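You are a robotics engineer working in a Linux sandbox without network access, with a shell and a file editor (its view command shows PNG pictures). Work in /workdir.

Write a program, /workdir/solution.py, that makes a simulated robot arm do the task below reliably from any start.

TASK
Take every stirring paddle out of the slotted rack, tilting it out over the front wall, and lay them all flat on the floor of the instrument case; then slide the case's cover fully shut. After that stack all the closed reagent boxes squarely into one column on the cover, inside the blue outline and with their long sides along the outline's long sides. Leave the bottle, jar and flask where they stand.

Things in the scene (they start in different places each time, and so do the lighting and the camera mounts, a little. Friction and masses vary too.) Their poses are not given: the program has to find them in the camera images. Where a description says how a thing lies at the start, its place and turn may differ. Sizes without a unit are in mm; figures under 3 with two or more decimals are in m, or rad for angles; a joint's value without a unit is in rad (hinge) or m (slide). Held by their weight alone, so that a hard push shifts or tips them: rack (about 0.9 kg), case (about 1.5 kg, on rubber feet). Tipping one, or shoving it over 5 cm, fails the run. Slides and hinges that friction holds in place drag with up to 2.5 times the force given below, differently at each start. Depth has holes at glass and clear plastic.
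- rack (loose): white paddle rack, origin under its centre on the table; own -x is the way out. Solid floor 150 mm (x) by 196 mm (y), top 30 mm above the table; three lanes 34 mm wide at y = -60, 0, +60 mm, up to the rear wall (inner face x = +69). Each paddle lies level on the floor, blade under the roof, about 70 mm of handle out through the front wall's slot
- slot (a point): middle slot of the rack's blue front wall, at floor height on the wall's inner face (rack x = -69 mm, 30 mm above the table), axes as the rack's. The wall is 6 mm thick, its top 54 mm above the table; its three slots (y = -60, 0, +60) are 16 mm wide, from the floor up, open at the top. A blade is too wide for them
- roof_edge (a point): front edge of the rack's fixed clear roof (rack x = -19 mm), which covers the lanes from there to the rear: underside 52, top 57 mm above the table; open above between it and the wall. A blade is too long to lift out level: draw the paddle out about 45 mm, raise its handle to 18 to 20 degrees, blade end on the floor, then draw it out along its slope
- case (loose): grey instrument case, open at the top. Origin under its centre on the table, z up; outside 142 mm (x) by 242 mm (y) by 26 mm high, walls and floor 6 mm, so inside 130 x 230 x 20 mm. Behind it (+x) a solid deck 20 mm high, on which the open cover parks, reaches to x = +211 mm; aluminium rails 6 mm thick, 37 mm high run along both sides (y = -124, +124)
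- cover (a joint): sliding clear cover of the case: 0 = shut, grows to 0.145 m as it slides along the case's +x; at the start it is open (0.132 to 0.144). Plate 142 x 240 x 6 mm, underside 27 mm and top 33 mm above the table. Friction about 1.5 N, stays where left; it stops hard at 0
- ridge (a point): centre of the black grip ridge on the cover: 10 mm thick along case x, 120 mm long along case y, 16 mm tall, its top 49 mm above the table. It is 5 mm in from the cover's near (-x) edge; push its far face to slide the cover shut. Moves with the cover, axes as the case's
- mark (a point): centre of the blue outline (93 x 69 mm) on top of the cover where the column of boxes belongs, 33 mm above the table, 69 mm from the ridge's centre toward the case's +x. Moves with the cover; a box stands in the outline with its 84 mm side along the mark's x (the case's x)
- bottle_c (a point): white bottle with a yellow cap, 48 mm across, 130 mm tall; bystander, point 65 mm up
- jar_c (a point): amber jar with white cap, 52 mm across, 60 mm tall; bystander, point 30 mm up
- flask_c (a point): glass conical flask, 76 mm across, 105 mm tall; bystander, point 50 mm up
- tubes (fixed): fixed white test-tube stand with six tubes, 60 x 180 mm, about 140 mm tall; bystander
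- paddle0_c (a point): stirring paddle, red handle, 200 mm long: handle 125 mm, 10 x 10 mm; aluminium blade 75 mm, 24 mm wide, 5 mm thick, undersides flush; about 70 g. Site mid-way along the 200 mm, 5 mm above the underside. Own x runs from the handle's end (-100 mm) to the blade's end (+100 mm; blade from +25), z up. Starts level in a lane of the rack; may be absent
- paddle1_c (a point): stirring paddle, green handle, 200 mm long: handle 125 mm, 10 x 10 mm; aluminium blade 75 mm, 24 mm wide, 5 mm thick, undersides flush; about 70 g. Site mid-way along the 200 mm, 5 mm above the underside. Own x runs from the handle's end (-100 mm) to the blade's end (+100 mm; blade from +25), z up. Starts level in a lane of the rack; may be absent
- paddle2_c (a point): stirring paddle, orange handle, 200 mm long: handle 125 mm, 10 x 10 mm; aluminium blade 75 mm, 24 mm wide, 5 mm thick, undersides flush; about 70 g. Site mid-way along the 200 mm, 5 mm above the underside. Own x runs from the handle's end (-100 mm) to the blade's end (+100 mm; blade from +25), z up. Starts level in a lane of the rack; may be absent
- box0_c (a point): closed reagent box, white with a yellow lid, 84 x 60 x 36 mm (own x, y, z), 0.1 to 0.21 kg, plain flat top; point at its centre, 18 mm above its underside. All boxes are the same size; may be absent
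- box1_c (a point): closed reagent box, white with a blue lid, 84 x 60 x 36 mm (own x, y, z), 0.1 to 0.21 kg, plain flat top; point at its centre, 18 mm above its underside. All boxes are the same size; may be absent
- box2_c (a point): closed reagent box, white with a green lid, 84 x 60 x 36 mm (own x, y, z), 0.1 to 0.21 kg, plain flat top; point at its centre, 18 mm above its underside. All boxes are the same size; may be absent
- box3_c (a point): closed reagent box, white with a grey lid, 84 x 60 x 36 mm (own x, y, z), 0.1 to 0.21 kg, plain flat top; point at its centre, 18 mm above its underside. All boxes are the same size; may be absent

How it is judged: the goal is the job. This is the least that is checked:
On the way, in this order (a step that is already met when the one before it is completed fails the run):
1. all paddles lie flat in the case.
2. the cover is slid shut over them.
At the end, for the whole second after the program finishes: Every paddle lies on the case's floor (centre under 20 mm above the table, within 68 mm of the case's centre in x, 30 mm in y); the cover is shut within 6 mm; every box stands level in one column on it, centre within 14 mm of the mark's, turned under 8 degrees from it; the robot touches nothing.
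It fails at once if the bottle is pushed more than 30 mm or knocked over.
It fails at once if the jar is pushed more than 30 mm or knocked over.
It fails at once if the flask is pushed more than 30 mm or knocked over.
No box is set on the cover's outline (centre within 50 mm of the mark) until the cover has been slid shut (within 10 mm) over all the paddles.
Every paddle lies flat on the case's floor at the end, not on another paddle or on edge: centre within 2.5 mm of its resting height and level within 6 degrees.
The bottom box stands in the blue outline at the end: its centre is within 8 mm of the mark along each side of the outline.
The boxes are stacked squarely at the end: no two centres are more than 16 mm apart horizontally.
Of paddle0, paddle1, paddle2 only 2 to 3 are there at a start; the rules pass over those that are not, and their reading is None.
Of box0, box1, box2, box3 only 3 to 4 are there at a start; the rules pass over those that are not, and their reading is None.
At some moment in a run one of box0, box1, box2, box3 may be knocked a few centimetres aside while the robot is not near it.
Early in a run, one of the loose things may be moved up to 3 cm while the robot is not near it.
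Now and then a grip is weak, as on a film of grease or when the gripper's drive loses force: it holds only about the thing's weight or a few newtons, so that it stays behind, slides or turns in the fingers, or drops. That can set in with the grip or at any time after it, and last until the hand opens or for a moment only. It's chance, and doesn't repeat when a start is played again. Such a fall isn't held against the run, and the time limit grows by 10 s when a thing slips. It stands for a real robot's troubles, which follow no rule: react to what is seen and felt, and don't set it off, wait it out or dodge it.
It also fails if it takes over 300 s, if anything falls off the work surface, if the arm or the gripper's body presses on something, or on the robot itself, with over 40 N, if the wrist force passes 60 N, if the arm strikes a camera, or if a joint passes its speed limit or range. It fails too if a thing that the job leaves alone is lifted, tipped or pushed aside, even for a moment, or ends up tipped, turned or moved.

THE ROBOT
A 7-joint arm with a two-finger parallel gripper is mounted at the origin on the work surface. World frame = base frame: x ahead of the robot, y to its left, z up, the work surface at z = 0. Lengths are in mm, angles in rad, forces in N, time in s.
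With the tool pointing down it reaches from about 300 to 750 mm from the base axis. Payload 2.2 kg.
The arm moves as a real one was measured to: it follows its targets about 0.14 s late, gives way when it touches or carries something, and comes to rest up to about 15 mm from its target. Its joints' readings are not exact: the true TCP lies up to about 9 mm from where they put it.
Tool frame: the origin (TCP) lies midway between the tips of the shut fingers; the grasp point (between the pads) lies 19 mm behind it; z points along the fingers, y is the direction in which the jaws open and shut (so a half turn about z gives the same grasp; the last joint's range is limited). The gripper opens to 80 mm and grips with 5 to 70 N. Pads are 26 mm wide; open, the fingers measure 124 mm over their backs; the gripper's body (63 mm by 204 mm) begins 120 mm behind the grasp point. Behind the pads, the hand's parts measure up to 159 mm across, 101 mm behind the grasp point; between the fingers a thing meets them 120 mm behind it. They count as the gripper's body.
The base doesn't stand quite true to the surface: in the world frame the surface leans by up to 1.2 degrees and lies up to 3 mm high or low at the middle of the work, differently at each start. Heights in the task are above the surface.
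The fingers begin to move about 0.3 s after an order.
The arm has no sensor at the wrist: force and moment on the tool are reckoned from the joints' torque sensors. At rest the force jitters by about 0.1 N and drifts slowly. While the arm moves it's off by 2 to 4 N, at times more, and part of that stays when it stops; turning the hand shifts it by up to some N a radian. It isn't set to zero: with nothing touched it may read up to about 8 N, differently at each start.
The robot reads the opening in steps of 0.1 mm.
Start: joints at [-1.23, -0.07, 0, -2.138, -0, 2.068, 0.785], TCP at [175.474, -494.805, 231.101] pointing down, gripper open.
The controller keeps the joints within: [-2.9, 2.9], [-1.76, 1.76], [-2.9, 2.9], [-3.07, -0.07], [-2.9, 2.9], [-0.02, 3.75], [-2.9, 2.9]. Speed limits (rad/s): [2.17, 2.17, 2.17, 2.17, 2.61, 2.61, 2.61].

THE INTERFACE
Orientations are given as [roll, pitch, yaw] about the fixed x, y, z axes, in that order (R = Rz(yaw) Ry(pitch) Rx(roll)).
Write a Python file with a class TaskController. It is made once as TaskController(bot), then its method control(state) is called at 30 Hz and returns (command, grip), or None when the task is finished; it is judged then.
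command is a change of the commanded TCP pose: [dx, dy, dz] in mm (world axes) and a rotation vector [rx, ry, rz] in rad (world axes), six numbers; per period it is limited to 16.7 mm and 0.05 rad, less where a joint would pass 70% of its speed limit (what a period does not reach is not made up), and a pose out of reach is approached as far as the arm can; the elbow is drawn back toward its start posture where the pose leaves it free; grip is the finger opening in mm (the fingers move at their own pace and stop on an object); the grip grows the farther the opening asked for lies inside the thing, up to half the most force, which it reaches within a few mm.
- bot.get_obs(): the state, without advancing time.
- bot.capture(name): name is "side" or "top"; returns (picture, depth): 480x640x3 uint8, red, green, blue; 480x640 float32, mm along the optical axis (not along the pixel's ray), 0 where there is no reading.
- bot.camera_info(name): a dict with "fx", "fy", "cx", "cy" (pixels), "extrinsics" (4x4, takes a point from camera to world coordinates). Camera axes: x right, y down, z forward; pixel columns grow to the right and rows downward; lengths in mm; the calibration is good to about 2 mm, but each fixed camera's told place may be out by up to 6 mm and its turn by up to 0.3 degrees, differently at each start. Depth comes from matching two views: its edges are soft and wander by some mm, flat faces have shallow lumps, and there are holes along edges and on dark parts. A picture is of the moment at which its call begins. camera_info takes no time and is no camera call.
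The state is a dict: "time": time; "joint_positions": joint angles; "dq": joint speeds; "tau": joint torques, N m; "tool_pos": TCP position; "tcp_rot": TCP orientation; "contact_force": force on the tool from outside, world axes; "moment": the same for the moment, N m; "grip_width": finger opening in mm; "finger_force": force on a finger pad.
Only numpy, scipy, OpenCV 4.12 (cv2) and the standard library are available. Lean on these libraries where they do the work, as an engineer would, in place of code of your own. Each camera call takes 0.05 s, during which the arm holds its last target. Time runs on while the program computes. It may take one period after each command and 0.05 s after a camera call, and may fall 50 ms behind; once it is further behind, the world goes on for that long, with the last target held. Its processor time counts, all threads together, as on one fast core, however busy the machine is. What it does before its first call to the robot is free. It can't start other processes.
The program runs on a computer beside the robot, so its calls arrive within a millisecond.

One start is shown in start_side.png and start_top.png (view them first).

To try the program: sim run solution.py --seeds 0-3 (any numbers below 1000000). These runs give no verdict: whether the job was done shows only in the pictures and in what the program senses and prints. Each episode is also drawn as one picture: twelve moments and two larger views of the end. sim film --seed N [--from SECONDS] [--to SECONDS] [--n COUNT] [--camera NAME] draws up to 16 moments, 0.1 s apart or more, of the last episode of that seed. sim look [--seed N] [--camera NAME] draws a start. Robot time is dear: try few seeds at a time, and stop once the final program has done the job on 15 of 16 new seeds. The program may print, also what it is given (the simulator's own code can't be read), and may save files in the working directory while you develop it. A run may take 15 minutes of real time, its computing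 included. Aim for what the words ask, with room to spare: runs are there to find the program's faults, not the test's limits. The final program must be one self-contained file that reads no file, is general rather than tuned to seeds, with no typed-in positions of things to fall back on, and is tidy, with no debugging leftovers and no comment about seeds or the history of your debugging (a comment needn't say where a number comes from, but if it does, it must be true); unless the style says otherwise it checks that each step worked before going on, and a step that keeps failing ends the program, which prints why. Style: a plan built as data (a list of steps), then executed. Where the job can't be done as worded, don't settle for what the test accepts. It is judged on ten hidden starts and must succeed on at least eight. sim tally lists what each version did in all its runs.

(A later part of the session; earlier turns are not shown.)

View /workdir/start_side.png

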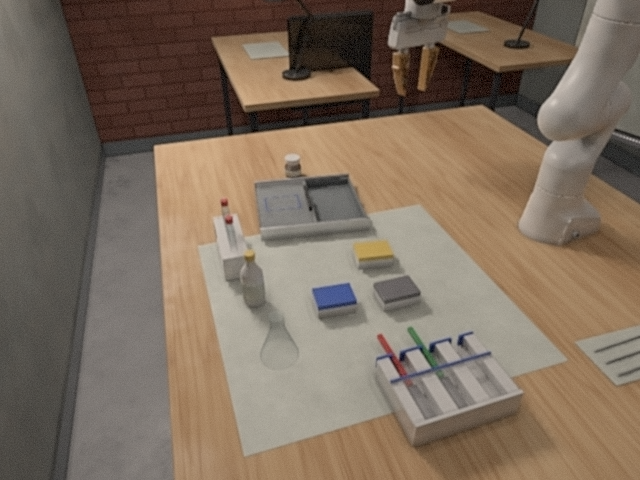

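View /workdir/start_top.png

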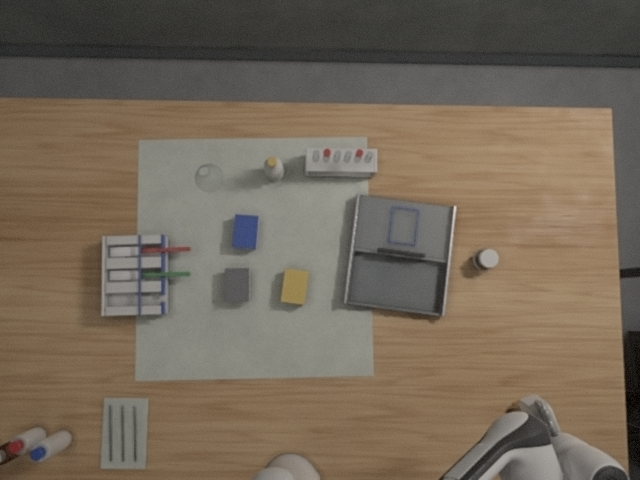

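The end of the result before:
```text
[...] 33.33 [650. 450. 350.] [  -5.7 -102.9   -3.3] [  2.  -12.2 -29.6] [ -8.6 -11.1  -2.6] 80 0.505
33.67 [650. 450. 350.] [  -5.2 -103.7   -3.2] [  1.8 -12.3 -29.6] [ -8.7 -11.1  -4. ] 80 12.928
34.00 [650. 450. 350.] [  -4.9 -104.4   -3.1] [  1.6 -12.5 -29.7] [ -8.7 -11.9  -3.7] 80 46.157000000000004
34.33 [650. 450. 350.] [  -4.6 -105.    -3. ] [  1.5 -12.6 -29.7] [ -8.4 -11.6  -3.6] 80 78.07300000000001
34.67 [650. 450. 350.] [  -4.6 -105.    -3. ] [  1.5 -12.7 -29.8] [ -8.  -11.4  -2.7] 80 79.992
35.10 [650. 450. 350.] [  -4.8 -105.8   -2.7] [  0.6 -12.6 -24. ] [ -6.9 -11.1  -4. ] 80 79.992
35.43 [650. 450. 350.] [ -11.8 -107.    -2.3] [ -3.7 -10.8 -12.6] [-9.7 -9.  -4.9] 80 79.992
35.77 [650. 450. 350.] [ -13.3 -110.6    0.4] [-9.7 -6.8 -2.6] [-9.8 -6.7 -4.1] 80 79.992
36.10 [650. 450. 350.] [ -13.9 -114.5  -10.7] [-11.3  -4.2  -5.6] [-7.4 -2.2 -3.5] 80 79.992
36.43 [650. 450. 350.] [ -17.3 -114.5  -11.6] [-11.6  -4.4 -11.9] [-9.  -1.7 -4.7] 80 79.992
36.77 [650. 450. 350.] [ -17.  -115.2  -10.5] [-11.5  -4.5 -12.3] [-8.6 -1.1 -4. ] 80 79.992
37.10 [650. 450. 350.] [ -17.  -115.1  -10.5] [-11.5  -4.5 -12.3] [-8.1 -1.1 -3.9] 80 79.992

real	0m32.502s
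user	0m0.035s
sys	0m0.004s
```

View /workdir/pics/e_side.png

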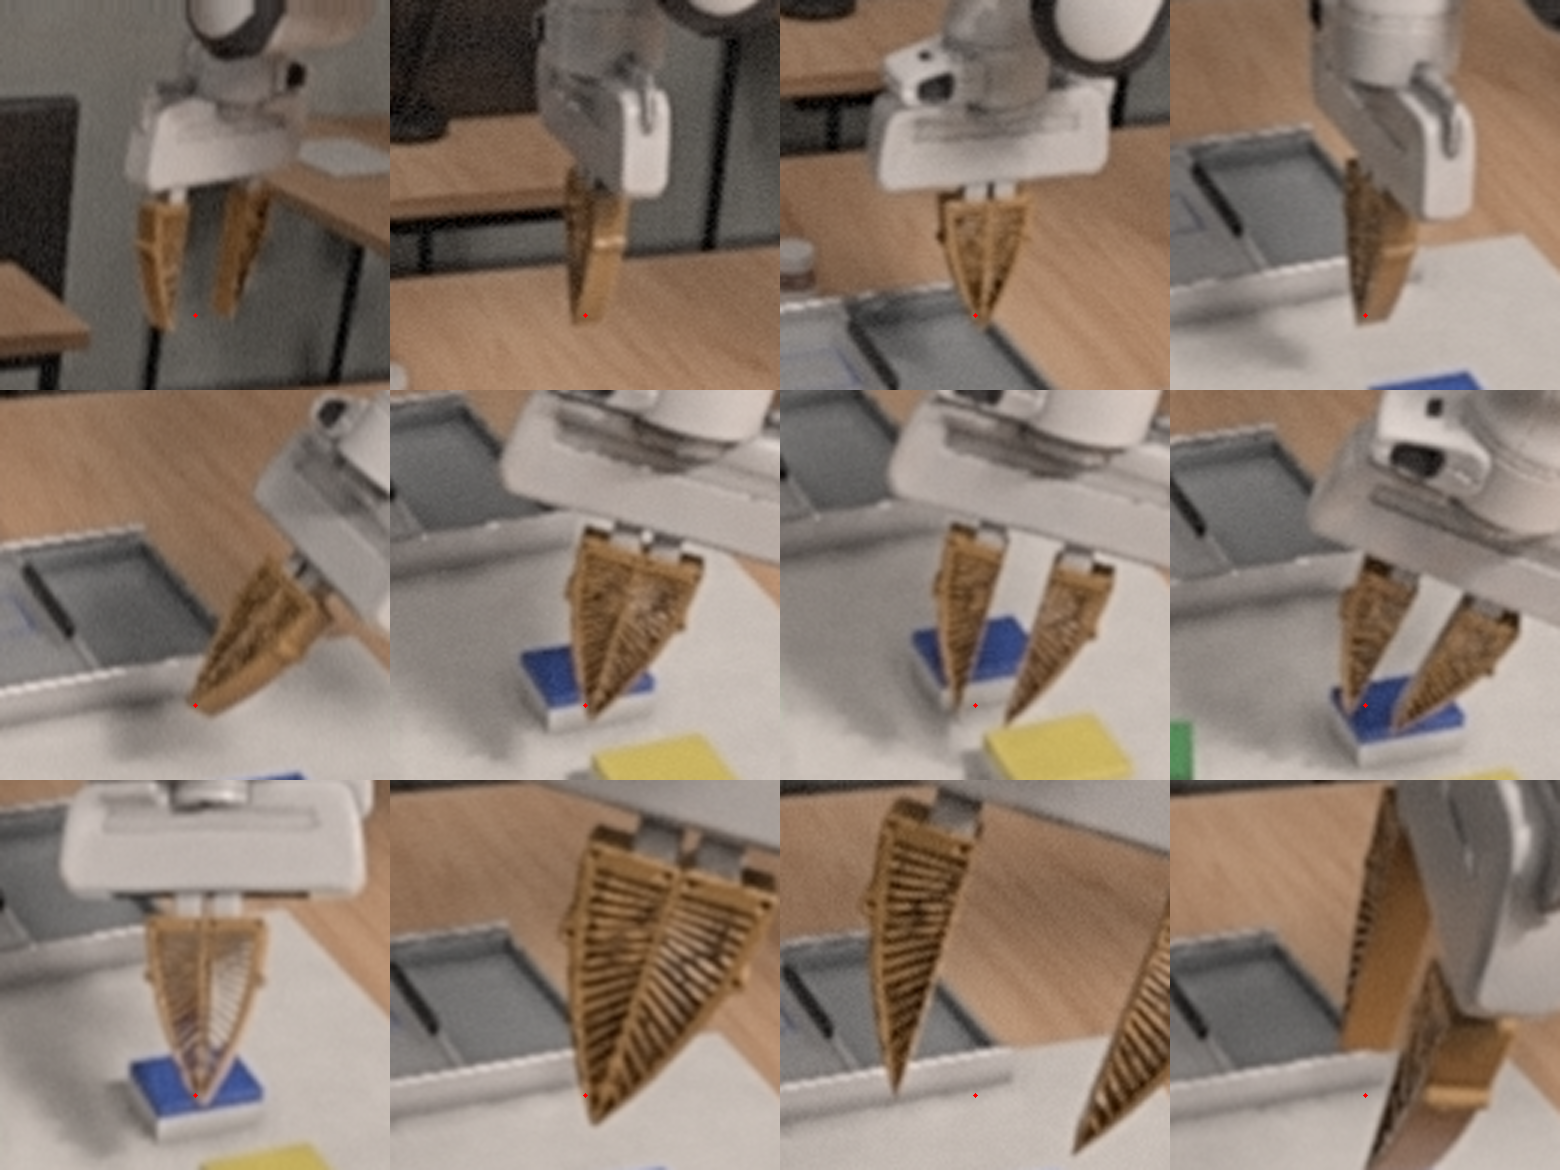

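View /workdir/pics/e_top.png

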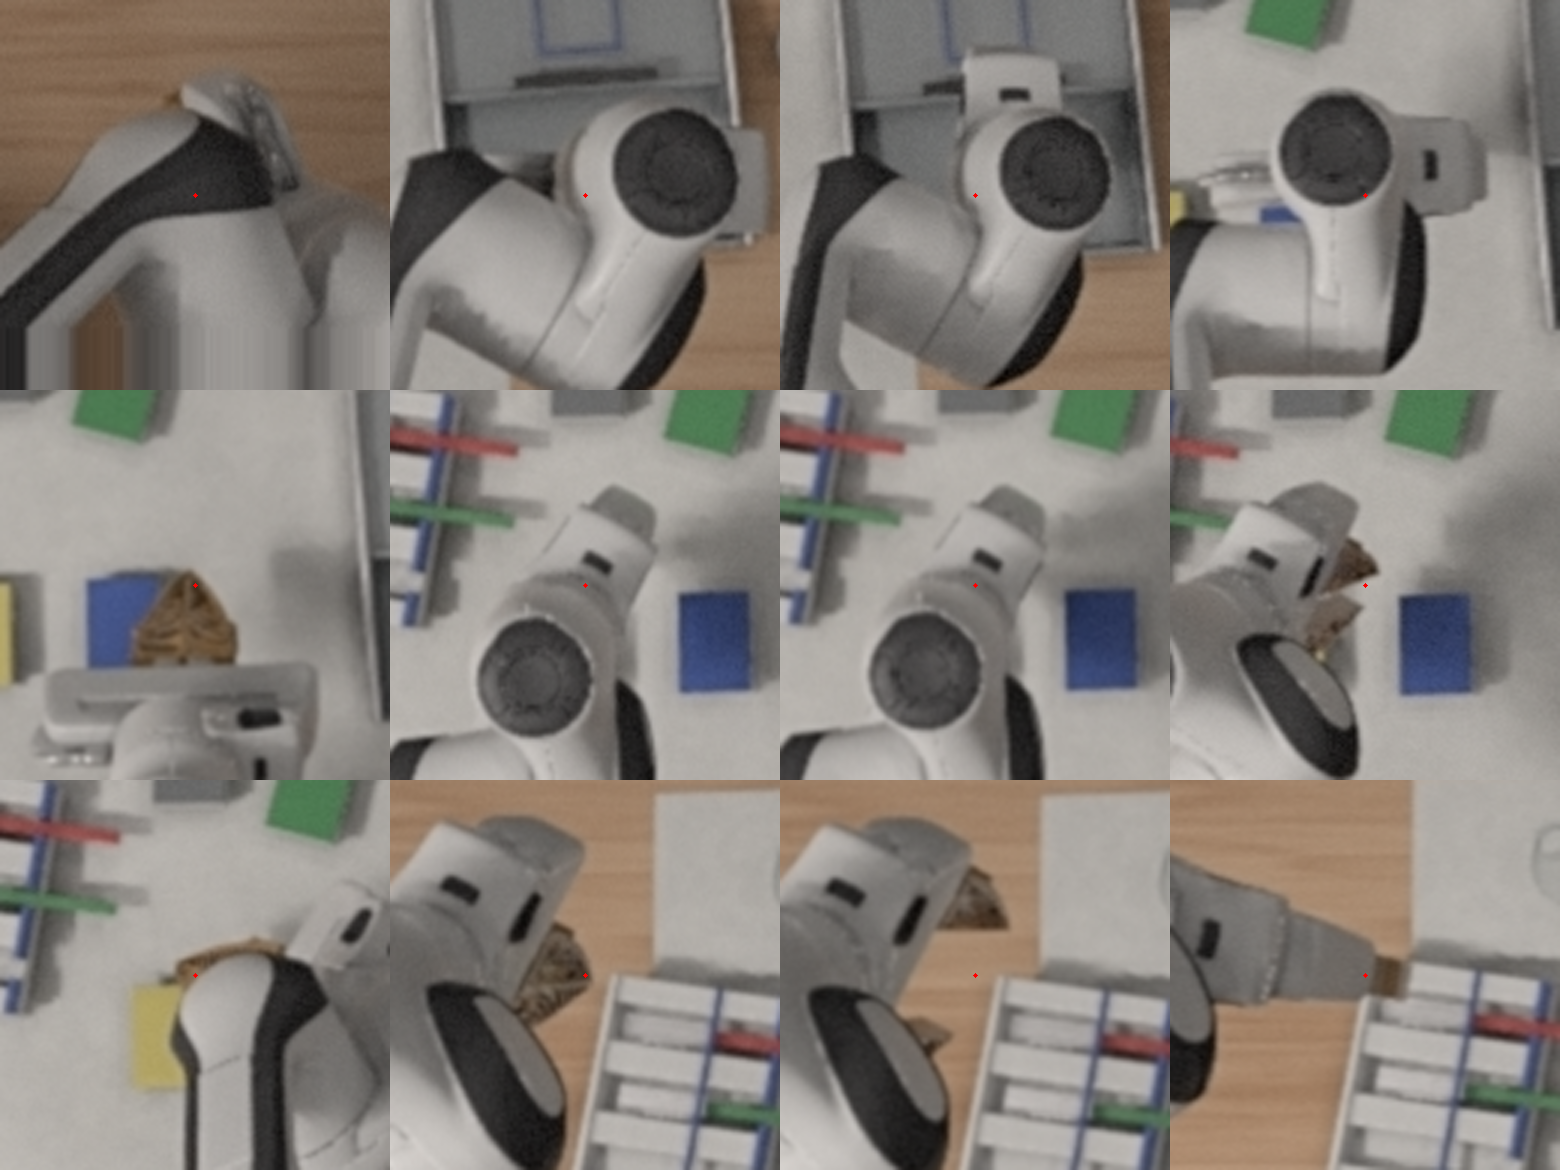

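```bash
cd /workdir; cat > dev/exp2.py <<'E'
import numpy as np, pickle, time, os
from collections import deque
from scipy.spatial.transform import Rotation as Rot
def ori(yaw,tilt=0,roll=0): return Rot.from_euler('z',yaw)*Rot.from_euler('y',tilt)*Rot.from_euler('x',np.pi+roll)
class TaskController:
    def __init__(s, bot):
        s.bot=bot; s.g=s.run(); s.log=[]; s.shots=[]; s.grip=80; s.kp=0;s.ki=2; s.tag=''
    def control(s, st):
        s.st=st
        try: return next(s.g)
        except StopIteration: return None
    def step(s,p,R):
        s.h.append((p,R)); pd,Rd=s.h[0]
        e=np.r_[pd-s.st['tool_pos'],(Rd*Rot.from_euler('xyz',s.st['tcp_rot']).inv()).as_rotvec()]
        c=np.r_[p-s.p,(R*s.R.inv()).as_rotvec()]; s.p=p; s.R=R
        u=s.kp*e; c=c+u-s.u+s.ki*e/30; s.u=u; s.cum+=c
        s.log.append((s.st,p,e,s.tag,s.cum.copy())); yield c,s.grip
    def move(s,p,R,T,w=1.0,lin=False):
        p0,R0=s.p,s.R; rv=(R*R0.inv()).as_rotvec(); n=int(T*30); p=np.array(p,float)
        for k in range(1,n+1):
            u=k/n; u=u if lin else (1-np.cos(np.pi*u))/2
            yield from s.step(p0+(p-p0)*u,Rot.from_rotvec(rv*u)*R0)
        for k in range(int(w*30)): yield from s.step(s.p,s.R)
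    def shot(s):
        s.shots.append(dict(st=s.bot.get_obs(),top=s.bot.capture('top'),side=s.bot.capture('side')))
    def run(s):
        s.p=s.st['tool_pos'].copy(); s.R=Rot.from_euler('xyz',s.st['tcp_rot']); s.h=deque([(s.p,s.R)]*5,5); s.u=np.zeros(6); s.cum=np.r_[s.p,0,0,0]
        s.grip=0
        yield from s.move([310,0,200],ori(0),3); s.shot()
        yield from s.move([520,100,150],ori(1.57),2.5,0)
        for s.kp,s.ki in((0,3),(.7,4),(1.5,6),(.7,7)):
            s.tag=f'{s.kp},{s.ki} p2p'
            yield from s.move([520,220,90],ori(1.57),1.0,1.5)
            s.tag=f'{s.kp},{s.ki} arc'
            yield from s.move([520,175,150],ori(1.57,.35),2.5,1)
            s.tag=f'{s.kp},{s.ki} back'
            yield from s.move([520,100,150],ori(1.57),1.0,.5)
        s.kp,s.ki=.7,4; s.tag='down'
        yield from s.move([520,100,30],ori(1.57),1.2,.5)
        s.tag='touch'; f0=s.st['contact_force'][2]
        for k in range(120):
            yield from s.step(s.p-[0,0,.6],s.R)
            if s.st['contact_force'][2]-f0>12: break
        s.tag='up'
        yield from s.move([520,100,60],ori(1.57),1.0,.5)
        pickle.dump(dict(log=s.log,shots=s.shots,top_i=s.bot.camera_info('top'),side_i=s.bot.camera_info('side')),open('/workdir/data/e2.pkl','wb'))
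E
time sim run dev/exp2.py --seeds 0
cat > dev/v3.py <<'E'
import pickle,numpy as np,cv2
d=pickle.load(open('data/e2.pkl','rb'))
np.set_printoptions(precision=1,suppress=True,linewidth=200)
for k,(st,p,e,tag,cum) in enumerate(d['log']):
    if tag and (k%6==0 or tag=='touch' and k%2==0): print('%5.2f'%st['time'],tag,p,e[:3],np.degrees(e[3:]),(cum[:3]-st['tool_pos']),st['contact_force'],'%.1f'%st['tool_pos'][2])
s=d['shots'][0]; print(s['st']['joint_positions'])
cv2.imwrite('pics/a.png',np.hstack([s['top'][0],s['side'][0]])[...,::-1])
E
python3 dev/v3.py
```

View /workdir/pics/a.png

```text
seed 0: ran (42.9 s)
  peaks (forces smoothed over 0.04 s; joint_speed as a share of its limit): {'wrist_N': 15.02, 'joint_speed': 0.36}
seed 0 drawn, picture: /workdir/pics/film_10_0.png
1 run
 6.70 0,3 p2p [520.  105.2 147.4] [-4.9 -1.9  2.4] [-0.  -0.1 -1.1] [4.5 3.3 0.6] [ -5.  -13.5  -2.6] 147.6
 6.90 0,3 p2p [520. 130. 135.] [-4.2  3.5 -2.2] [-0.  -0.1 -1.7] [  2.5  22.4 -10.5] [ -5.2 -16.    0.8] 146.5
 7.10 0,3 p2p [520.  166.3 116.9] [-2.5  8.  -6.6] [-0.1  0.1 -1.4] [  2.2  37.3 -21.3] [ -5.6 -15.2  -1.2] 135.9
 7.30 0,3 p2p [520.  200.1  99.9] [ 3.2  3.5 -2.4] [ 0.1  0.  -0.7] [  8.3  33.2 -18.2] [ -4.9 -17.5  -3.1] 113.1
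 7.50 0,3 p2p [520.  218.7  90.7] [ 4.8 -2.7  2.9] [ 0.1 -0.2 -0.3] [12.7 15.3 -6.6] [ -4.5 -12.9  -1.3] 92.8
 7.70 0,3 p2p [520. 220.  90.] [ 0.7 -6.9  6.3] [ 0.  -0.4 -0.1] [10.2 -2.1  4.8] [ -4.8 -13.6  -3.4] 83.7
 7.90 0,3 p2p [520. 220.  90.] [-4.6 -4.7  5. ] [-0.  -0.1  0.3] [ 3.4 -3.7  7. ] [ -4.6 -14.2  -1.9] 85.0
 8.10 0,3 p2p [520. 220.  90.] [-6.6 -1.2  4.7] [ 0.  -0.   0.6] [-2.2 -1.7  9.5] [ -4.5 -13.6  -2.2] 85.3
 8.30 0,3 p2p [520. 220.  90.] [-6.8 -1.6  3.8] [0.1 0.1 0.6] [-6.5 -2.8 11.2] [ -5.9 -14.5  -1.5] 86.2
 8.50 0,3 p2p [520. 220.  90.] [-7.2 -3.   0.7] [0.  0.4 0.4] [-11.2  -5.7   9.3] [ -4.5 -14.4  -2.3] 89.3
 8.70 0,3 p2p [520. 220.  90.] [-4.5 -1.6 -0.7] [0.2 0.4 0.3] [-12.   -5.8   7.7] [ -5.7 -14.5  -2.1] 90.7
 8.90 0,3 p2p [520. 220.  90.] [-1.3  0.9 -0.5] [0.4 0.2 0.1] [-10.4  -3.3   7.5] [ -5.2 -14.4  -2.7] 90.5
 9.10 0,3 arc [520. 220.  90.] [ 0.   2.3 -0.2] [ 0.5  0.1 -0.1] [-9.2 -0.8  7.7] [ -6.5 -16.   -2.6] 90.2
 9.30 0,3 arc [520.  219.   91.3] [0.1 2.2 0.1] [ 0.4  0.2 -0.2] [-9.  -0.3  9. ] [ -6.  -15.7  -1.7] 90.1
 9.50 0,3 arc [520.  216.7  94.3] [1.1 0.8 1.4] [-0.1  0.  -0.3] [-7.7 -1.7 11.9] [ -4.6 -15.4  -3.5] 90.7
 9.70 0,3 arc [520.  213.2  99. ] [ 4.4 -1.3  2.2] [-0.9 -0.4 -0.4] [-2.7 -4.8 14.9] [ -4.9 -16.7  -3. ] 93.5
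 9.90 0,3 arc [520.  208.8 105. ] [ 5.6 -0.9  1.2] [-1.  -0.5 -0.7] [ 1.8 -5.9 15.9] [ -5.7 -15.5  -0.7] 99.7
10.10 0,3 arc [520.  203.6 111.9] [ 3.4 -0.5 -0.3] [-0.6 -0.3 -0.5] [ 2.2 -6.3 15.1] [ -4.4 -13.4   0.3] 107.5
10.30 0,3 arc [520.  198.  119.4] [ 1.8 -0.6 -1.1] [-0.3 -0.1 -0.2] [ 2.  -6.9 14.2] [ -4.4 -14.8  -1.1] 115.4
10.50 0,3 arc [520.  192.4 126.9] [ 1.  -0.1 -1.2] [-0.1 -0.  -0. ] [ 2.  -6.6 13.4] [ -5.9 -14.   -1.4] 123.0
10.70 0,3 arc [520.  187.1 133.9] [ 0.9  0.3 -1.2] [-0.1 -0.  -0. ] [ 2.4 -5.9 12.3] [ -4.8 -14.    0. ] 130.4
10.90 0,3 arc [520.  182.4 140.1] [ 1.1  0.4 -1.5] [-0.1  0.  -0. ] [ 3.2 -5.  10.6] [ -4.9 -14.   -1.3] 137.6
11.10 0,3 arc [520.  178.8 145. ] [ 1.3  0.5 -2.1] [-0.   0.1 -0. ] [ 4.2 -4.   8. ] [ -6.2 -15.7  -1.5] 143.9
11.30 0,3 arc [520.  176.3 148.3] [ 1.5  0.7 -2.6] [-0.   0.1 -0. ] [ 5.3 -2.6  5. ] [ -7.  -14.6  -0.7] 148.9
11.50 0,3 arc [520.  175.1 149.9] [ 1.1  0.6 -2.1] [-0.   0.1 -0. ] [ 5.6 -1.4  2.9] [ -5.8 -14.3  -1. ] 151.1
11.70 0,3 arc [520. 175. 150.] [ 0.1  0.3 -0.5] [ 0.1  0.  -0. ] [ 4.9 -0.8  2.9] [ -5.  -14.2   0.1] 150.5
11.90 0,3 arc [520. 175. 150.] [-0.6  0.4  0.5] [ 0.2 -0.   0. ] [ 4.  -0.6  4. ] [ -3.8 -14.7  -0.4] 149.5
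12.10 0,3 arc [520. 175. 150.] [-0.8  0.5  0.4] [0.2 0.  0. ] [ 3.3 -0.1  4.2] [ -4.  -14.8  -0.5] 149.6
12.30 0,3 arc [520. 175. 150.] [-0.9  0.5  0.3] [0.2 0.  0. ] [2.8 0.1 4.3] [ -4.4 -14.3  -0.6] 149.7
12.50 0,3 arc [520. 175. 150.] [-0.9  0.5  0.3] [0.3 0.1 0. ] [2.2 0.5 4.4] [ -4.  -14.2  -0.2] 149.7
12.70 0,3 back [520.  171.8 150. ] [-1.   0.8  0.2] [0.3 0.1 0. ] [ 1.5 -2.1  4.5] [ -4.2 -13.8  -0.3] 149.8
12.90 0,3 back [520.  156.2 150. ] [-4.8 -2.7  0.2] [1.8 0.4 0.5] [ -3.8 -14.3   4.7] [ -6.  -14.7   0.3] 149.8
13.10 0,3 back [520.  133.6 150. ] [-10.5 -10.5   4.1] [ 2.2 -0.   0.6] [-14.5 -30.8  10. ] [ -5.3 -11.9  -1.7] 145.9
13.30 0,3 back [520.  112.4 150. ] [-9.6 -0.4  2.5] [ 1.1 -0.6  0.5] [-20.  -22.2  10.8] [ -5.3 -14.9  -1.2] 147.5
13.50 0,3 back [520.  100.8 150. ] [-1.5 10.6 -2.8] [-0.  -0.4  0.4] [-15.1   0.1   5. ] [ -4.9 -14.9  -0.8] 152.8
13.70 0,3 back [520. 100. 150.] [ 6.3  9.  -3.7] [-0.7  0.   0.1] [-5.3 11.   1.8] [ -5.2 -16.4  -2.7] 153.7
13.90 0,3 back [520. 100. 150.] [ 8.   1.5 -2.5] [-0.8  0.2 -0.6] [1.  6.5 1.4] [ -6.7 -13.1  -1.7] 152.5
14.10 0.7,4 p2p [520.  100.3 149.8] [ 8.4 -3.1 -2.6] [-0.8  0.3 -1.1] [12.6 -1.2 -2.4] [ -5.8 -14.5  -2.3] 152.6
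14.30 0.7,4 p2p [520.  115.4 142.3] [ 4.7 -1.2 -2.2] [-0.7  0.2 -0.1] [11.7 12.  -9.5] [ -6.4 -16.1  -1.9] 150.7
14.50 0.7,4 p2p [520.  147.5 126.2] [ 0.7  4.3 -2.4] [-0.5  0.   0.2] [  6.6  33.9 -17.1] [ -5.7 -15.   -0.5] 140.1
14.70 0.7,4 p2p [520.  184.4 107.8] [ 1.6  2.2 -1.1] [-0.3 -0.1  0.1] [  8.9  34.8 -16.9] [ -6.  -15.7  -2.5] 121.1
14.90 0.7,4 p2p [520. 212.  94.] [ 1.8 -1.4  0.4] [-0.1 -0.1 -0.1] [ 10.9  20.8 -10.7] [ -5.5 -14.5  -2.5] 101.9
15.10 0.7,4 p2p [520. 220.  90.] [-0.3 -1.8  2.8] [ 0.  -0.2 -0. ] [7.7 4.9 1.6] [ -6.1 -13.9  -2. ] 88.7
15.30 0.7,4 p2p [520. 220.  90.] [-2.1 -3.1  3.4] [ 0.  -0.1  0. ] [ 3.6 -2.3  7. ] [ -5.1 -16.6  -1.7] 86.6
15.50 0.7,4 p2p [520. 220.  90.] [-2.7 -3.   3. ] [ 0.  -0.1  0. ] [ 0.6 -4.7  8.8] [ -6.3 -16.2  -2.5] 87.0
15.70 0.7,4 p2p [520. 220.  90.] [-3.2 -2.2  2.6] [ 0.  -0.   0.1] [-2.7 -5.3 10.3] [ -4.  -14.9  -2.6] 87.4
15.90 0.7,4 p2p [520. 220.  90.] [-4.1 -2.4  0.6] [-0.1  0.2  0.1] [-7.2 -7.3  8. ] [ -6.2 -13.9  -2.9] 89.4
16.10 0.7,4 p2p [520. 220.  90.] [-3.2 -1.8  0.2] [-0.   0.1  0.1] [-8.7 -8.1  7.5] [ -5.6 -13.4  -2.9] 89.8
16.30 0.7,4 p2p [520. 220.  90.] [-1.1 -0.7  0.6] [0.  0.  0.1] [-6.7 -7.2  8.5] [ -5.7 -14.5  -2. ] 89.4
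16.50 0.7,4 p2p [520. 220.  90.] [-0.7 -0.5 -0.2] [0.  0.1 0.1] [-6.7 -7.3  7.4] [ -5.2 -14.2  -2.5] 90.2
16.70 0.7,4 arc [520.  219.7  90.4] [-0.3 -0.3  0. ] [0.  0.  0.1] [-6.4 -7.5  8.1] [ -5.9 -13.7  -2.8] 90.0
16.90 0.7,4 arc [520.  218.1  92.6] [-0.5 -0.1  0.7] [-0.1  0.1 -0.1] [-7.  -8.3 10.8] [ -4.  -15.1  -2.6] 90.2
17.10 0.7,4 arc [520.  215.1  96.5] [1.  1.6 1.3] [-0.2 -0.  -0.3] [-4.3 -5.6 13.8] [ -4.5 -14.3  -2.2] 92.4
17.30 0.7,4 arc [520.  211.1 101.9] [2.5 3.1 0.9] [-0.2 -0.  -0.1] [-0.2 -1.6 15.1] [ -4.9 -14.9  -3. ] 97.2
17.50 0.7,4 arc [520.  206.2 108.4] [ 2.1  0.  -0.1] [-0.2 -0.  -0.1] [ 1.2 -6.2 14.4] [ -5.9 -17.2  -3.8] 104.0
17.70 0.7,4 arc [520.  200.8 115.6] [ 1.1 -0.1  0.1] [-0.1 -0.  -0.1] [ 0.6 -7.  15. ] [ -6.  -13.1  -1.9] 110.6
17.90 0.7,4 arc [520.  195.1 123.1] [0.5 0.5 0.5] [-0.1 -0.1 -0. ] [ 0.2 -5.8 16.2] [ -4.6 -14.3  -3.2] 117.6
18.10 0.7,4 arc [520.  189.7 130.5] [ 0.5 -0.5  0.2] [-0.1 -0.1 -0. ] [ 0.5 -7.4 15.7] [ -5.6 -14.9  -0.5] 125.4
18.30 0.7,4 arc [520.  184.7 137.1] [ 0.4 -0.  -0.1] [-0. -0. -0.] [ 0.7 -6.5 14.6] [ -3.4 -15.8  -0.6] 132.9
18.50 0.7,4 arc [520.  180.5 142.7] [ 0.5  0.3 -0.7] [-0. -0. -0.] [ 1.3 -5.2 12.6] [ -5.3 -14.7   0.7] 139.8
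18.70 0.7,4 arc [520.  177.3 146.9] [ 0.9  0.2 -1.3] [-0.  0. -0.] [ 2.5 -4.5  9.8] [ -5.8 -14.9  -1.2] 145.6
18.90 0.7,4 arc [520.  175.5 149.3] [ 1.1  0.5 -1.8] [-0.   0.1 -0. ] [ 3.6 -2.7  6.5] [ -3.2 -15.8  -0.7] 149.7
19.10 0.7,4 arc [520. 175. 150.] [ 1.2  0.7 -2.1] [-0.   0.1 -0. ] [ 4.7 -1.1  3.2] [ -3.9 -15.1   0.1] 151.9
19.30 0.7,4 arc [520. 175. 150.] [ 0.9  0.6 -1.6] [ 0.   0.1 -0. ] [ 5.  -0.6  2.3] [ -4.9 -14.3  -0.7] 151.6
19.50 0.7,4 arc [520. 175. 150.] [ 0.3  0.7 -0.3] [ 0.1 -0.   0. ] [4.5 0.3 3.7] [ -4.8 -14.5  -0.5] 150.3
19.70 0.7,4 arc [520. 175. 150.] [-0.   0.4 -0.4] [ 0.1  0.  -0. ] [4.  0.2 3.4] [ -4.5 -13.9   1. ] 150.4
19.90 0.7,4 arc [520. 175. 150.] [-0.1  0.5 -0.5] [ 0.1  0.  -0. ] [3.8 0.6 2.9] [ -4.5 -13.8   0.9] 150.5
20.10 0.7,4 back [520.  174.8 150. ] [-0.2  0.6 -0.5] [0.2 0.  0. ] [3.5 1.1 2.4] [ -4.6 -13.4   1.2] 150.5
20.30 0.7,4 back [520.  165.4 150. ] [-0.8  0.1 -0.6] [0.7 0.1 0.1] [ 2.1 -7.   1.9] [ -5.7 -13.6   0.8] 150.6
20.50 0.7,4 back [520.  145.3 150. ] [-7.6 -8.5  3.2] [1.6 0.2 0.4] [-13.4 -31.7   9. ] [ -5.2 -12.5  -0.3] 146.8
20.70 0.7,4 back [520.  122.2 150. ] [-8.6  0.5  3.9] [ 1.  -0.4  0.4] [-22.  -21.4  14. ] [ -4.2 -13.9  -0.9] 146.1
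20.90 0.7,4 back [520. 105. 150.] [-0.6  5.9 -3.9] [ 0.2 -0.   0.3] [-12.1  -3.    0. ] [ -6.5 -15.7  -2.9] 153.9
21.10 0.7,4 back [520. 100. 150.] [ 4.8  0.7 -1.5] [-0.1  0.   0. ] [-0.1 -1.3  1.5] [ -4.9 -14.6  -2.6] 151.5
21.30 0.7,4 back [520. 100. 150.] [ 3.7  3.2 -0.4] [-0.3  0.1  0.1] [1.3 6.5 2.9] [ -6.  -13.7  -1.6] 150.4
21.50 0.7,4 back [520. 100. 150.] [ 4.3 -0.4 -0.5] [-0.4  0.1 -0.3] [5.5 1.4 2.5] [ -4.9 -13.5  -3.2] 150.5
21.70 1.5,6 p2p [520.  105.2 147.4] [ 3.3 -0.7 -0.9] [-0.4  0.2 -0.3] [10.7  4.6 -2.2] [ -5.5 -14.8  -3.4] 150.9
21.90 1.5,6 p2p [520. 130. 135.] [ 0.6  4.4 -2.9] [-0.2  0.  -0.1] [  5.2  33.5 -16.7] [ -4.8 -16.7  -1.2] 147.2
22.10 1.5,6 p2p [520.  166.3 116.9] [ 1.6  1.4 -0.8] [-0.2  0.1 -0.1] [  9.   35.7 -16.7] [ -5.9 -16.2  -2.3] 130.1
22.30 1.5,6 p2p [520.  200.1  99.9] [ 0.5  0.5 -0.3] [-0.2 -0.1 -0. ] [  8.   31.  -14.2] [ -3.4 -15.9  -1.7] 111.0
22.50 1.5,6 p2p [520.  218.7  90.7] [ 0.7 -1.7  1.3] [-0.2 -0.2  0. ] [ 8.7 13.6 -4.1] [ -4.2 -14.6  -2.7] 94.4
22.70 1.5,6 p2p [520. 220.  90.] [-0.4 -3.4  2.5] [-0.1 -0.2 -0. ] [ 6.3 -4.4  6.9] [ -4.7 -15.   -4.3] 87.5
22.90 1.5,6 p2p [520. 220.  90.] [-2.4 -1.7  1.7] [-0.1 -0.   0.2] [-0.7 -3.1  7.2] [ -5.1 -13.3  -1.9] 88.3
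23.10 1.5,6 p2p [520. 220.  90.] [-2.5 -1.5  1.7] [-0.  -0.   0.1] [-3.8 -4.6  9.3] [ -5.3 -14.5  -1.5] 88.3
23.30 1.5,6 p2p [520. 220.  90.] [-2.9 -1.6  0.8] [-0.   0.1  0.1] [-8.  -6.6  8.6] [ -5.7 -13.8  -2.1] 89.2
23.50 1.5,6 p2p [520. 220.  90.] [-1.9 -1.2  0.3] [-0.   0.1  0.1] [-8.8 -7.3  7.6] [ -5.7 -14.1  -2.1] 89.7
23.70 1.5,6 p2p [520. 220.  90.] [-0.6 -0.6  0.4] [-0.   0.   0.1] [-6.6 -6.7  8.6] [ -5.5 -16.2  -2.2] 89.6
23.90 1.5,6 p2p [520. 220.  90.] [-0.8 -0.6 -0.1] [-0.   0.1  0.1] [-7.9 -7.6  7.3] [ -5.2 -15.8  -3.4] 90.1
24.10 1.5,6 arc [520. 220.  90.] [-0.2 -0.3  0.4] [0.  0.  0.1] [-6.8 -7.4  8.8] [ -4.4 -15.7  -4.6] 89.6
24.30 1.5,6 arc [520.  219.   91.3] [-0.1 -0.3  0. ] [-0.  0.  0.] [-7.  -8.4  9.1] [ -4.2 -16.2  -3.8] 90.2
24.50 1.5,6 arc [520.  216.7  94.3] [0.7 0.6 0.8] [-0.1 -0.1 -0.4] [-4.4 -6.9 12.8] [ -6.6 -14.2  -3.1] 91.3
24.70 1.5,6 arc [520.  213.2  99. ] [1.6 2.9 0.8] [-0.1 -0.  -0.1] [-0.5  0.5 15. ] [ -7.  -14.1  -2.6] 94.9
24.90 1.5,6 arc [520.  208.8 105. ] [ 0.9  0.1 -0.5] [-0.1 -0.  -0.1] [-0.8 -5.1 12.6] [ -6.4 -15.1  -2. ] 101.3
25.10 1.5,6 arc [520.  203.6 111.9] [ 1.  -0.2  1. ] [-0.1 -0.1 -0.1] [ 0.6 -7.2 17.2] [ -5.9 -14.   -2.8] 106.2
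25.30 1.5,6 arc [520.  198.  119.4] [-0.1  0.4  0.2] [-0.1 -0.1 -0. ] [-1.7 -5.2 16.6] [ -6.5 -13.5  -1.6] 114.2
25.50 1.5,6 arc [520.  192.4 126.9] [ 0.9 -0.9 -0.2] [-0.1 -0.  -0.1] [ 1.3 -9.4 15.1] [ -6.3 -14.1   0.2] 122.1
25.70 1.5,6 arc [520.  187.1 133.9] [ 0.3  1.  -0.1] [-0.1 -0.   0. ] [ 0.5 -3.9 15.1] [ -5.6 -15.8   0.8] 129.4
25.90 1.5,6 arc [520.  182.4 140.1] [ 0.8 -0.7 -1. ] [-0.  0. -0.] [ 2.2 -7.5 11.3] [ -5.1 -15.   -1.6] 137.1
26.10 1.5,6 arc [520.  178.8 145. ] [ 1.   0.8 -1. ] [-0.  0. -0.] [ 4.  -3.4  9.5] [ -4.8 -15.    0.2] 142.8
26.30 1.5,6 arc [520.  176.3 148.3] [ 0.9  0.5 -2. ] [-0.1  0.1 -0. ] [ 4.8 -1.9  3.7] [ -5.5 -14.9  -2.2] 148.3
26.50 1.5,6 arc [520.  175.1 149.9] [ 0.9 -0.3 -0.6] [ 0.  0. -0.] [ 6.3 -3.4  4.4] [ -7.1 -15.1   0.5] 149.7
26.70 1.5,6 arc [520. 175. 150.] [-0.6  0.9 -0.1] [ 0.  -0.   0.1] [2.2 1.1 4.8] [ -6.5 -15.5  -0.8] 150.1
26.90 1.5,6 arc [520. 175. 150.] [-0.  -0.9 -0.3] [ 0.1  0.  -0. ] [ 3.4 -3.8  3.8] [ -6.1 -16.5  -0.3] 150.3
27.10 1.5,6 arc [520. 175. 150.] [-0.6  0.9 -0.4] [0.1 0.  0.1] [1.4 0.8 3.1] [ -4.  -15.1  -1. ] 150.4
27.30 1.5,6 arc [520. 175. 150.] [-0.3 -0.2 -0.4] [0.1 0.  0. ] [ 1.7 -1.3  2.6] [ -3.8 -14.8  -1.8] 150.4
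27.50 1.5,6 arc [520. 175. 150.] [-0.4  0.2 -0.5] [0.1 0.1 0.1] [ 1.1 -0.6  2. ] [ -4.7 -14.3  -0.1] 150.5
27.70 1.5,6 back [520.  171.8 150. ] [-0.6  0.6 -0.5] [0.1 0.1 0.1] [-0.  -2.   1.3] [ -5.5 -14.    0.1] 150.5
27.90 1.5,6 back [520.  156.2 150. ] [-4.  -4.6  1.2] [1.2 0.3 0.2] [-10.6 -25.2   5.5] [ -5.6 -12.    0.6] 148.8
28.10 1.5,6 back [520.  133.6 150. ] [-6.1  0.5  4. ] [ 0.8 -0.4  0.2] [-22.5 -22.   17.6] [ -4.5 -13.8   0. ] 146.0
28.30 1.5,6 back [520.  112.4 150. ] [ 0.9  2.7 -5.1] [0.1 0.1 0.2] [-9.  -8.9 -7.4] [ -4.5 -14.6  -0.4] 155.1
28.50 1.5,6 back [520.  100.8 150. ] [ 3.6 -1.5  1.8] [ 0.1 -0.1 -0.1] [  2.9 -14.4   8. ] [ -6.  -14.2  -1.8] 148.2
28.70 1.5,6 back [520. 100. 150.] [-2.   8.3  0.7] [-0.1 -0.   0.3] [-11.7  23.2   7.2] [ -4.4 -15.4  -2.4] 149.3
28.90 1.5,6 back [520. 100. 150.] [ 1.3 -6.  -0.2] [-0.3  0.  -0.8] [ -3.8 -12.8   4.5] [ -5.5 -14.8  -1.2] 150.2
29.10 0.7,7 p2p [520.  100.3 149.8] [0.7 1.8 0.6] [-0.3 -0.1  0.3] [-4.2  2.6  6.4] [ -5.1 -17.3  -2. ] 149.4
29.30 0.7,7 p2p [520.  115.4 142.3] [ 1.1  1.5 -0.9] [-0.3 -0.  -0.1] [-2.5 17.7 -1.9] [ -4.8 -16.4  -2.8] 149.5
29.50 0.7,7 p2p [520.  147.5 126.2] [ 2.5  2.7 -8.5] [-0.4  0.4 -0.2] [  2.7  32.6 -27.8] [ -6.5 -16.4  -0.6] 146.1
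29.70 0.7,7 p2p [520.  184.4 107.8] [ 5.7  2.1 -0.2] [-0.3  0.1  0. ] [ 13.8  37.3 -21.7] [ -5.  -16.3  -3.6] 120.2
29.90 0.7,7 p2p [520. 212.  94.] [ 1.7 -2.8  5.6] [ 0.  -0.3 -0.1] [13.3 20.1 -1.6] [ -6.  -14.3  -4.1] 96.8
30.10 0.7,7 p2p [520. 220.  90.] [-3.3 -2.7  1.1] [ 0.  -0.1  0. ] [1.8 2.1 1.9] [ -5.4 -14.7  -2.1] 90.3
30.30 0.7,7 p2p [520. 220.  90.] [-2.6 -2.3  0.2] [ 0. -0.  0.] [-0.8 -3.4  2.3] [ -4.7 -14.2  -1.8] 89.8
30.50 0.7,7 p2p [520. 220.  90.] [-2.4 -2.2  0.5] [ 0.  -0.1  0. ] [-4.  -6.3  3.3] [ -4.  -14.3  -1.8] 89.5
30.70 0.7,7 p2p [520. 220.  90.] [-1.3 -1.   2.4] [ 0.1 -0.1  0.1] [-4.7 -6.6  8.6] [ -4.3 -14.3  -1.1] 87.6
30.90 0.7,7 p2p [520. 220.  90.] [-1.  -0.5  1.4] [ 0.  -0.   0.1] [-5.6 -6.5 10. ] [ -5.4 -15.   -0.5] 88.6
31.10 0.7,7 p2p [520. 220.  90.] [-0.4 -0.2 -1.1] [-0.   0.2  0.1] [-5.6 -6.6  5.3] [ -5.5 -15.   -1.8] 91.1
31.30 0.7,7 p2p [520. 220.  90.] [ 0.9  0.3 -0.4] [0.  0.  0.1] [-2.9 -5.6  5.5] [ -3.7 -15.3  -3.3] 90.4
31.50 0.7,7 p2p [520. 220.  90.] [ 0.9  0.3 -0.3] [0.  0.  0.1] [-1.5 -5.1  5.1] [ -3.6 -15.3  -3. ] 90.3
31.70 0.7,7 arc [520.  219.7  90.4] [ 0.9  0.3 -0.3] [0.  0.  0.1] [-0.2 -4.9  5.1] [ -3.7 -15.3  -2.9] 90.3
31.90 0.7,7 arc [520.  218.1  92.6] [0.6 0.3 0.6] [-0.1  0.1 -0.1] [ 0.4 -5.4  8. ] [ -3.2 -15.8  -2.2] 90.3
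32.10 0.7,7 arc [520.  215.1  96.5] [0.6 1.3 2.7] [-0.2  0.1 -0.5] [ 0.9 -3.7 15.3] [ -4.8 -14.5  -2.9] 91.0
32.30 0.7,7 arc [520.  211.1 101.9] [-1.4  1.6  0.8] [-0.1 -0.1 -0.1] [-3.1 -1.1 15.6] [ -4.5 -14.   -2.2] 97.4
32.50 0.7,7 arc [520.  206.2 108.4] [ 0.1 -1.7 -0.1] [-0.1 -0.  -0.1] [-1.9 -7.9 14.7] [ -6.2 -14.8  -3.3] 104.0
32.70 0.7,7 arc [520.  200.8 115.6] [ 1.1 -0.5  0.5] [-0.1 -0.1 -0.1] [ 1.4 -8.1 16.7] [ -4.9 -13.4  -1.5] 110.2
32.90 0.7,7 arc [520.  195.1 123.1] [-0.5  1.1 -0.1] [-0.1 -0.   0. ] [-1.2 -4.5 16. ] [ -6.5 -15.2  -0.8] 118.3
33.10 0.7,7 arc [520.  189.7 130.5] [ 0.4 -1.2 -0. ] [-0. -0. -0.] [ 0.3 -8.5 15.8] [ -5.8 -13.6  -0.4] 125.6
33.30 0.7,7 arc [520.  184.7 137.1] [ 0.3 -0.   0. ] [-0. -0. -0.] [ 0.8 -7.4 15.6] [ -3.7 -13.9  -0.3] 132.7
33.50 0.7,7 arc [520.  180.5 142.7] [-0.1  1.  -0.8] [-0.  0.  0.] [ 0.  -3.8 12.9] [ -6.  -13.3  -1.5] 139.9
33.70 0.7,7 arc [520.  177.3 146.9] [ 1.1 -0.5 -1.2] [-0.  0. -0.] [ 2.8 -5.6  9.8] [ -4.6 -13.8  -0.2] 145.4
33.90 0.7,7 arc [520.  175.5 149.3] [ 0.9  0.6 -1.5] [-0.   0.1 -0. ] [ 4.2 -2.9  6.1] [ -5.6 -15.9   1.9] 149.4
34.10 0.7,7 arc [520. 175. 150.] [ 0.7  1.1 -1.8] [-0.   0.1  0. ] [4.8 0.5 1.9] [ -5.4 -14.6   0.2] 151.6
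34.30 0.7,7 arc [520. 175. 150.] [ 0.5 -0.4 -0.3] [ 0.1  0.  -0. ] [ 5.4 -1.7  2.8] [ -5.  -14.3   0.6] 150.3
34.50 0.7,7 arc [520. 175. 150.] [-0.4  0.6  0.7] [ 0.1 -0.   0.1] [3.9 0.1 5.3] [ -4.8 -15.6   1.4] 149.3
34.70 0.7,7 arc [520. 175. 150.] [-0.9  0.3  0.2] [0.1 0.  0.1] [1.9 0.4 4.9] [ -5.5 -14.1   2.6] 149.8
34.90 0.7,7 arc [520. 175. 150.] [-0.6 -0.5  0.2] [ 0.1  0.  -0. ] [ 1.4 -1.4  5.2] [ -5.1 -15.2   1.5] 149.8
35.10 0.7,7 back [520.  174.8 150. ] [-1.   0.4  0.2] [0.1 0.1 0.1] [-0.3 -0.   5.4] [ -4.3 -14.5   0.3] 149.8
35.30 0.7,7 back [520.  165.4 150. ] [-1.5 -0.3  0.1] [0.6 0.1 0.2] [-2.8 -8.4  5.5] [ -6.3 -14.3  -0. ] 149.9
35.50 0.7,7 back [520.  145.3 150. ] [-5.8 -8.4  2.7] [ 1.2 -0.   0.1] [-16.2 -35.5  11.6] [ -5.3 -12.5   0.7] 147.3
35.70 0.7,7 back [520.  122.2 150. ] [-4.9  4.9  0.1] [ 0.3 -0.3  0.2] [-22.7 -17.2  10.3] [ -6.9 -14.9  -0.5] 149.9
35.90 0.7,7 back [520. 105. 150.] [ 4.3  6.1 -5. ] [-0.3  0.2  0.2] [-7.   1.5 -3.4] [ -5.1 -15.9  -0.1] 155.0
36.10 0.7,7 back [520. 100. 150.] [ 7.  -3.8 -0.5] [-0.2  0.1 -0.2] [ 7.4 -8.5  0.7] [ -5.2 -13.8  -2.2] 150.5
36.30 0.7,7 back [520. 100. 150.] [ 3.5  5.2 -0.3] [-0.4  0.2  0.1] [ 8.1 10.6  0.6] [ -5.9 -14.4  -3.9] 150.3
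36.50 0.7,7 back [520. 100. 150.] [ 1.  -1.2 -0.5] [-0.4  0.3 -0.5] [ 6.8  3.2 -0.3] [ -6.  -14.3  -3.3] 150.5
36.70 down [520.  100.  146.4] [-1.4 -3.6  1.6] [-0.3  0.2 -0.5] [ 2.3 -4.5  0.1] [ -6.4 -14.1  -1.3] 148.4
36.90 down [520.  100.  128.6] [-1.2  0.5 -3.4] [-0.2 -0.2 -0.1] [  1.6   1.7 -18.4] [ -3.8 -14.1  -1.1] 145.3
37.10 down [520.  100.  100.4] [-2.7 -0.8 -7. ] [ 0.   0.  -0.2] [ -2.6  -0.5 -36.1] [ -5.2 -14.9   0.4] 127.0
37.30 down [520.  100.   69.5] [-0.2  0.6  0.8] [ 0.4 -0.2 -0.1] [  0.5   1.6 -25.7] [ -6.6 -14.4  -2.2] 89.2
37.50 down [520. 100.  44.] [-0.4  0.8  1.1] [ 0.3 -0.2  0.4] [  0.1   2.7 -19.3] [ -4.9 -15.4  -2.9] 58.9
37.70 down [520.  100.   30.9] [-0.4 -0.3  0.9] [ 0.2 -0.1  0.5] [ -0.2   0.9 -10.4] [ -6.  -14.   -2.1] 37.1
37.90 down [520. 100.  30.] [-0.   0.3  4.3] [ 0.2 -0.2  0.3] [0.3 1.8 4.8] [ -5.9 -15.3  -2. ] 25.7
38.10 down [520. 100.  30.] [-0.5  0.3  4.5] [ 0.1 -0.1  0.2] [-0.8  2.1  8.7] [ -5.6 -14.6  -2.3] 25.5
38.30 touch [520.  100.   29.4] [-0.7 -0.6  3.9] [-0.  -0.1  0.1] [-1.6  0.4 10.5] [ -3.8 -15.5  -3.1] 26.1
38.37 touch [520.  100.   28.2] [-1.1 -0.7  3.2] [-0.1  0.   0.1] [-2.5  0.   9. ] [ -4.  -15.3  -1.5] 26.8
38.43 touch [520. 100.  27.] [-1.5 -0.8  1.9] [-0.1  0.1  0.1] [-3.5 -0.3  6.9] [ -3.8 -16.   -2.1] 27.5
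38.50 touch [520.  100.   25.8] [-1.6 -0.7  0.5] [-0.1  0.1  0.1] [-4.2 -0.4  4.6] [ -4.3 -15.2  -2.5] 27.7
38.57 touch [520.  100.   24.6] [-1.6 -0.7 -0.7] [-0.1  0.1  0.1] [-4.6 -0.5  2.5] [ -4.2 -15.1  -2.4] 27.7
38.63 touch [520.  100.   23.4] [-1.5 -0.7 -1.8] [-0.2  0.1  0.1] [-4.9 -0.7  0.2] [ -4.8 -14.7  -3.1] 27.6
38.70 touch [520.  100.   22.2] [-1.  -0.7 -2.7] [-0.2  0.   0.1] [-4.4 -1.  -2. ] [ -3.8 -14.6  -2.7] 27.3
38.77 touch [520. 100.  21.] [-0.2 -0.7 -3.3] [-0.2 -0.   0.1] [-3.  -1.1 -3.9] [ -4.5 -15.5  -2.8] 26.7
38.83 touch [520.  100.   19.8] [ 0.6 -0.7 -3.7] [-0.2 -0.   0.1] [-1.5 -1.3 -5.5] [ -4.7 -15.5  -2.7] 25.9
38.90 touch [520.  100.   18.6] [ 1.2 -0.7 -3.9] [-0.2 -0.   0.1] [-0.2 -1.4 -6.9] [ -3.8 -14.9  -2.5] 24.9
38.97 touch [520.  100.   17.4] [ 1.6 -0.6 -3.8] [-0.2  0.   0.1] [ 0.8 -1.4 -7.6] [ -4.5 -13.1  -2.4] 23.6
39.03 touch [520.  100.   16.2] [ 1.6 -0.5 -3.2] [-0.2  0.   0.1] [ 1.3 -1.4 -7.6] [ -5.3 -14.2  -1.4] 21.8
39.10 touch [520. 100.  15.] [ 1.7 -0.4 -2.3] [-0.2  0.   0.1] [ 1.8 -1.3 -6.7] [ -6.3 -11.   -1. ] 19.7
39.17 touch [520.  100.   13.8] [ 1.8 -0.3 -1.3] [-0.2 -0.   0.1] [ 2.5 -1.2 -5.4] [ -5.2 -13.1  -2. ] 17.5
39.23 touch [520.  100.   12.6] [ 2.  -0.2 -0.4] [-0.2 -0.   0.1] [ 3.3 -1.1 -4. ] [ -6.2 -14.6  -2.5] 15.4
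39.30 touch [520.  100.   11.4] [ 2.1 -0.2  0.1] [-0.1 -0.   0.1] [ 4.  -1.1 -3.2] [ -5.5 -15.8  -2.3] 13.7
39.37 touch [520.  100.   10.2] [ 2.1 -0.2  0.2] [-0.1 -0.   0.1] [ 4.6 -1.2 -3. ] [ -5.5 -13.   -2.3] 12.4
39.43 touch [520. 100.   9.] [ 2.  -0.2 -0.1] [-0.1 -0.   0.1] [ 5.1 -1.4 -3.4] [ -4.6 -15.   -1.4] 11.5
39.50 touch [520.  100.    7.8] [ 2.  -0.3 -0.4] [-0.1 -0.   0.1] [ 5.5 -1.5 -4.2] [ -5.6 -14.4  -1.9] 10.6
39.57 touch [520.  100.    6.6] [ 1.9 -0.3 -0.8] [-0.2  0.   0.1] [ 5.8 -1.6 -4.9] [ -4.6 -13.2  -2.2] 9.8
39.63 touch [520.  100.    5.4] [ 1.9 -0.2 -0.9] [-0.2  0.   0.1] [ 6.3 -1.6 -5.3] [ -5.3 -14.   -0.6] 8.7
39.70 touch [520.  100.    4.2] [ 1.9 -0.2 -0.8] [-0.1  0.   0.1] [ 6.9 -1.5 -5.3] [ -5.  -14.   -0.8] 7.4
39.77 touch [520. 100.   3.] [ 1.8 -0.2 -0.8] [-0.1  0.   0.1] [ 7.1 -1.6 -5.7] [ -7.5 -15.    6.8] 6.2
39.83 touch [520.  100.    1.8] [ 1.4 -0.3 -2.2] [-0.2  0.1  0.1] [ 7.  -1.8 -8.5] [ -8.1 -14.6   4.8] 6.4
39.90 touch [520.  100.    0.6] [ 1.5 -0.3 -3.4] [-0.2  0.1  0.1] [  7.4  -1.9 -11.3] [ -8.1 -14.5   5. ] 6.4
39.97 touch [520.  100.   -0.6] [ 1.5 -0.3 -4.4] [-0.2  0.   0.1] [  8.   -1.9 -14.2] [ -7.8 -14.6   6.2] 6.2
40.03 touch [520.  100.   -1.8] [ 1.6 -0.2 -5.6] [-0.1  0.   0. ] [  8.4  -2.  -17.5] [ -7.7 -14.4   7.2] 6.2
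40.10 up [520.  100.   -2.2] [ 1.5 -0.3 -6.6] [-0.1  0.   0. ] [  8.7  -2.  -20.2] [ -9.2 -14.8   9.2] 6.0
40.30 up [520.  100.    5.6] [ 1.4 -0.3 -6.7] [-0.1  0.  -0.1] [  9.7  -2.3 -18.3] [-10.6 -14.9  12.4] 5.8
40.50 up [520.  100.   22.3] [ 1.2 -0.3  4.2] [-0.1 -0.  -0.2] [10.5 -2.5  4.7] [-10.9 -14.3   6.6] 6.3
40.70 up [520.  100.   41.5] [-4.8 -0.6 16.7] [-0.   0.1 -0.3] [-1.2 -3.3 36.6] [ -6.1 -14.7  -3. ] 12.1
40.90 up [520.  100.   55.8] [-7.1 -1.2  9.4] [-0.1 -0.1 -0.4] [-10.4  -5.1  31.8] [ -5.8 -15.5  -2.5] 37.7
41.10 up [520. 100.  60.] [-6.1 -1.4 -5.6] [-0.3  0.3 -0.5] [-14.2  -6.6  -1.3] [ -4.3 -15.2  -1.6] 64.0
41.30 up [520. 100.  60.] [ 2.3  0.8 -1.3] [-0.  -0.3 -0.2] [-1.2 -3.   1.3] [ -4.8 -15.9  -2.4] 61.3
41.50 up [520. 100.  60.] [ 2.8  0.7 -0.5] [ 0.  -0.2 -0.1] [ 2.5 -2.5  2.5] [ -5.4 -13.4  -3.4] 60.5
[-0.3 -0.8  0.2 -2.8  0.2  2.   0.6]

real	0m36.965s
user	0m0.022s
sys	0m0.017s
```

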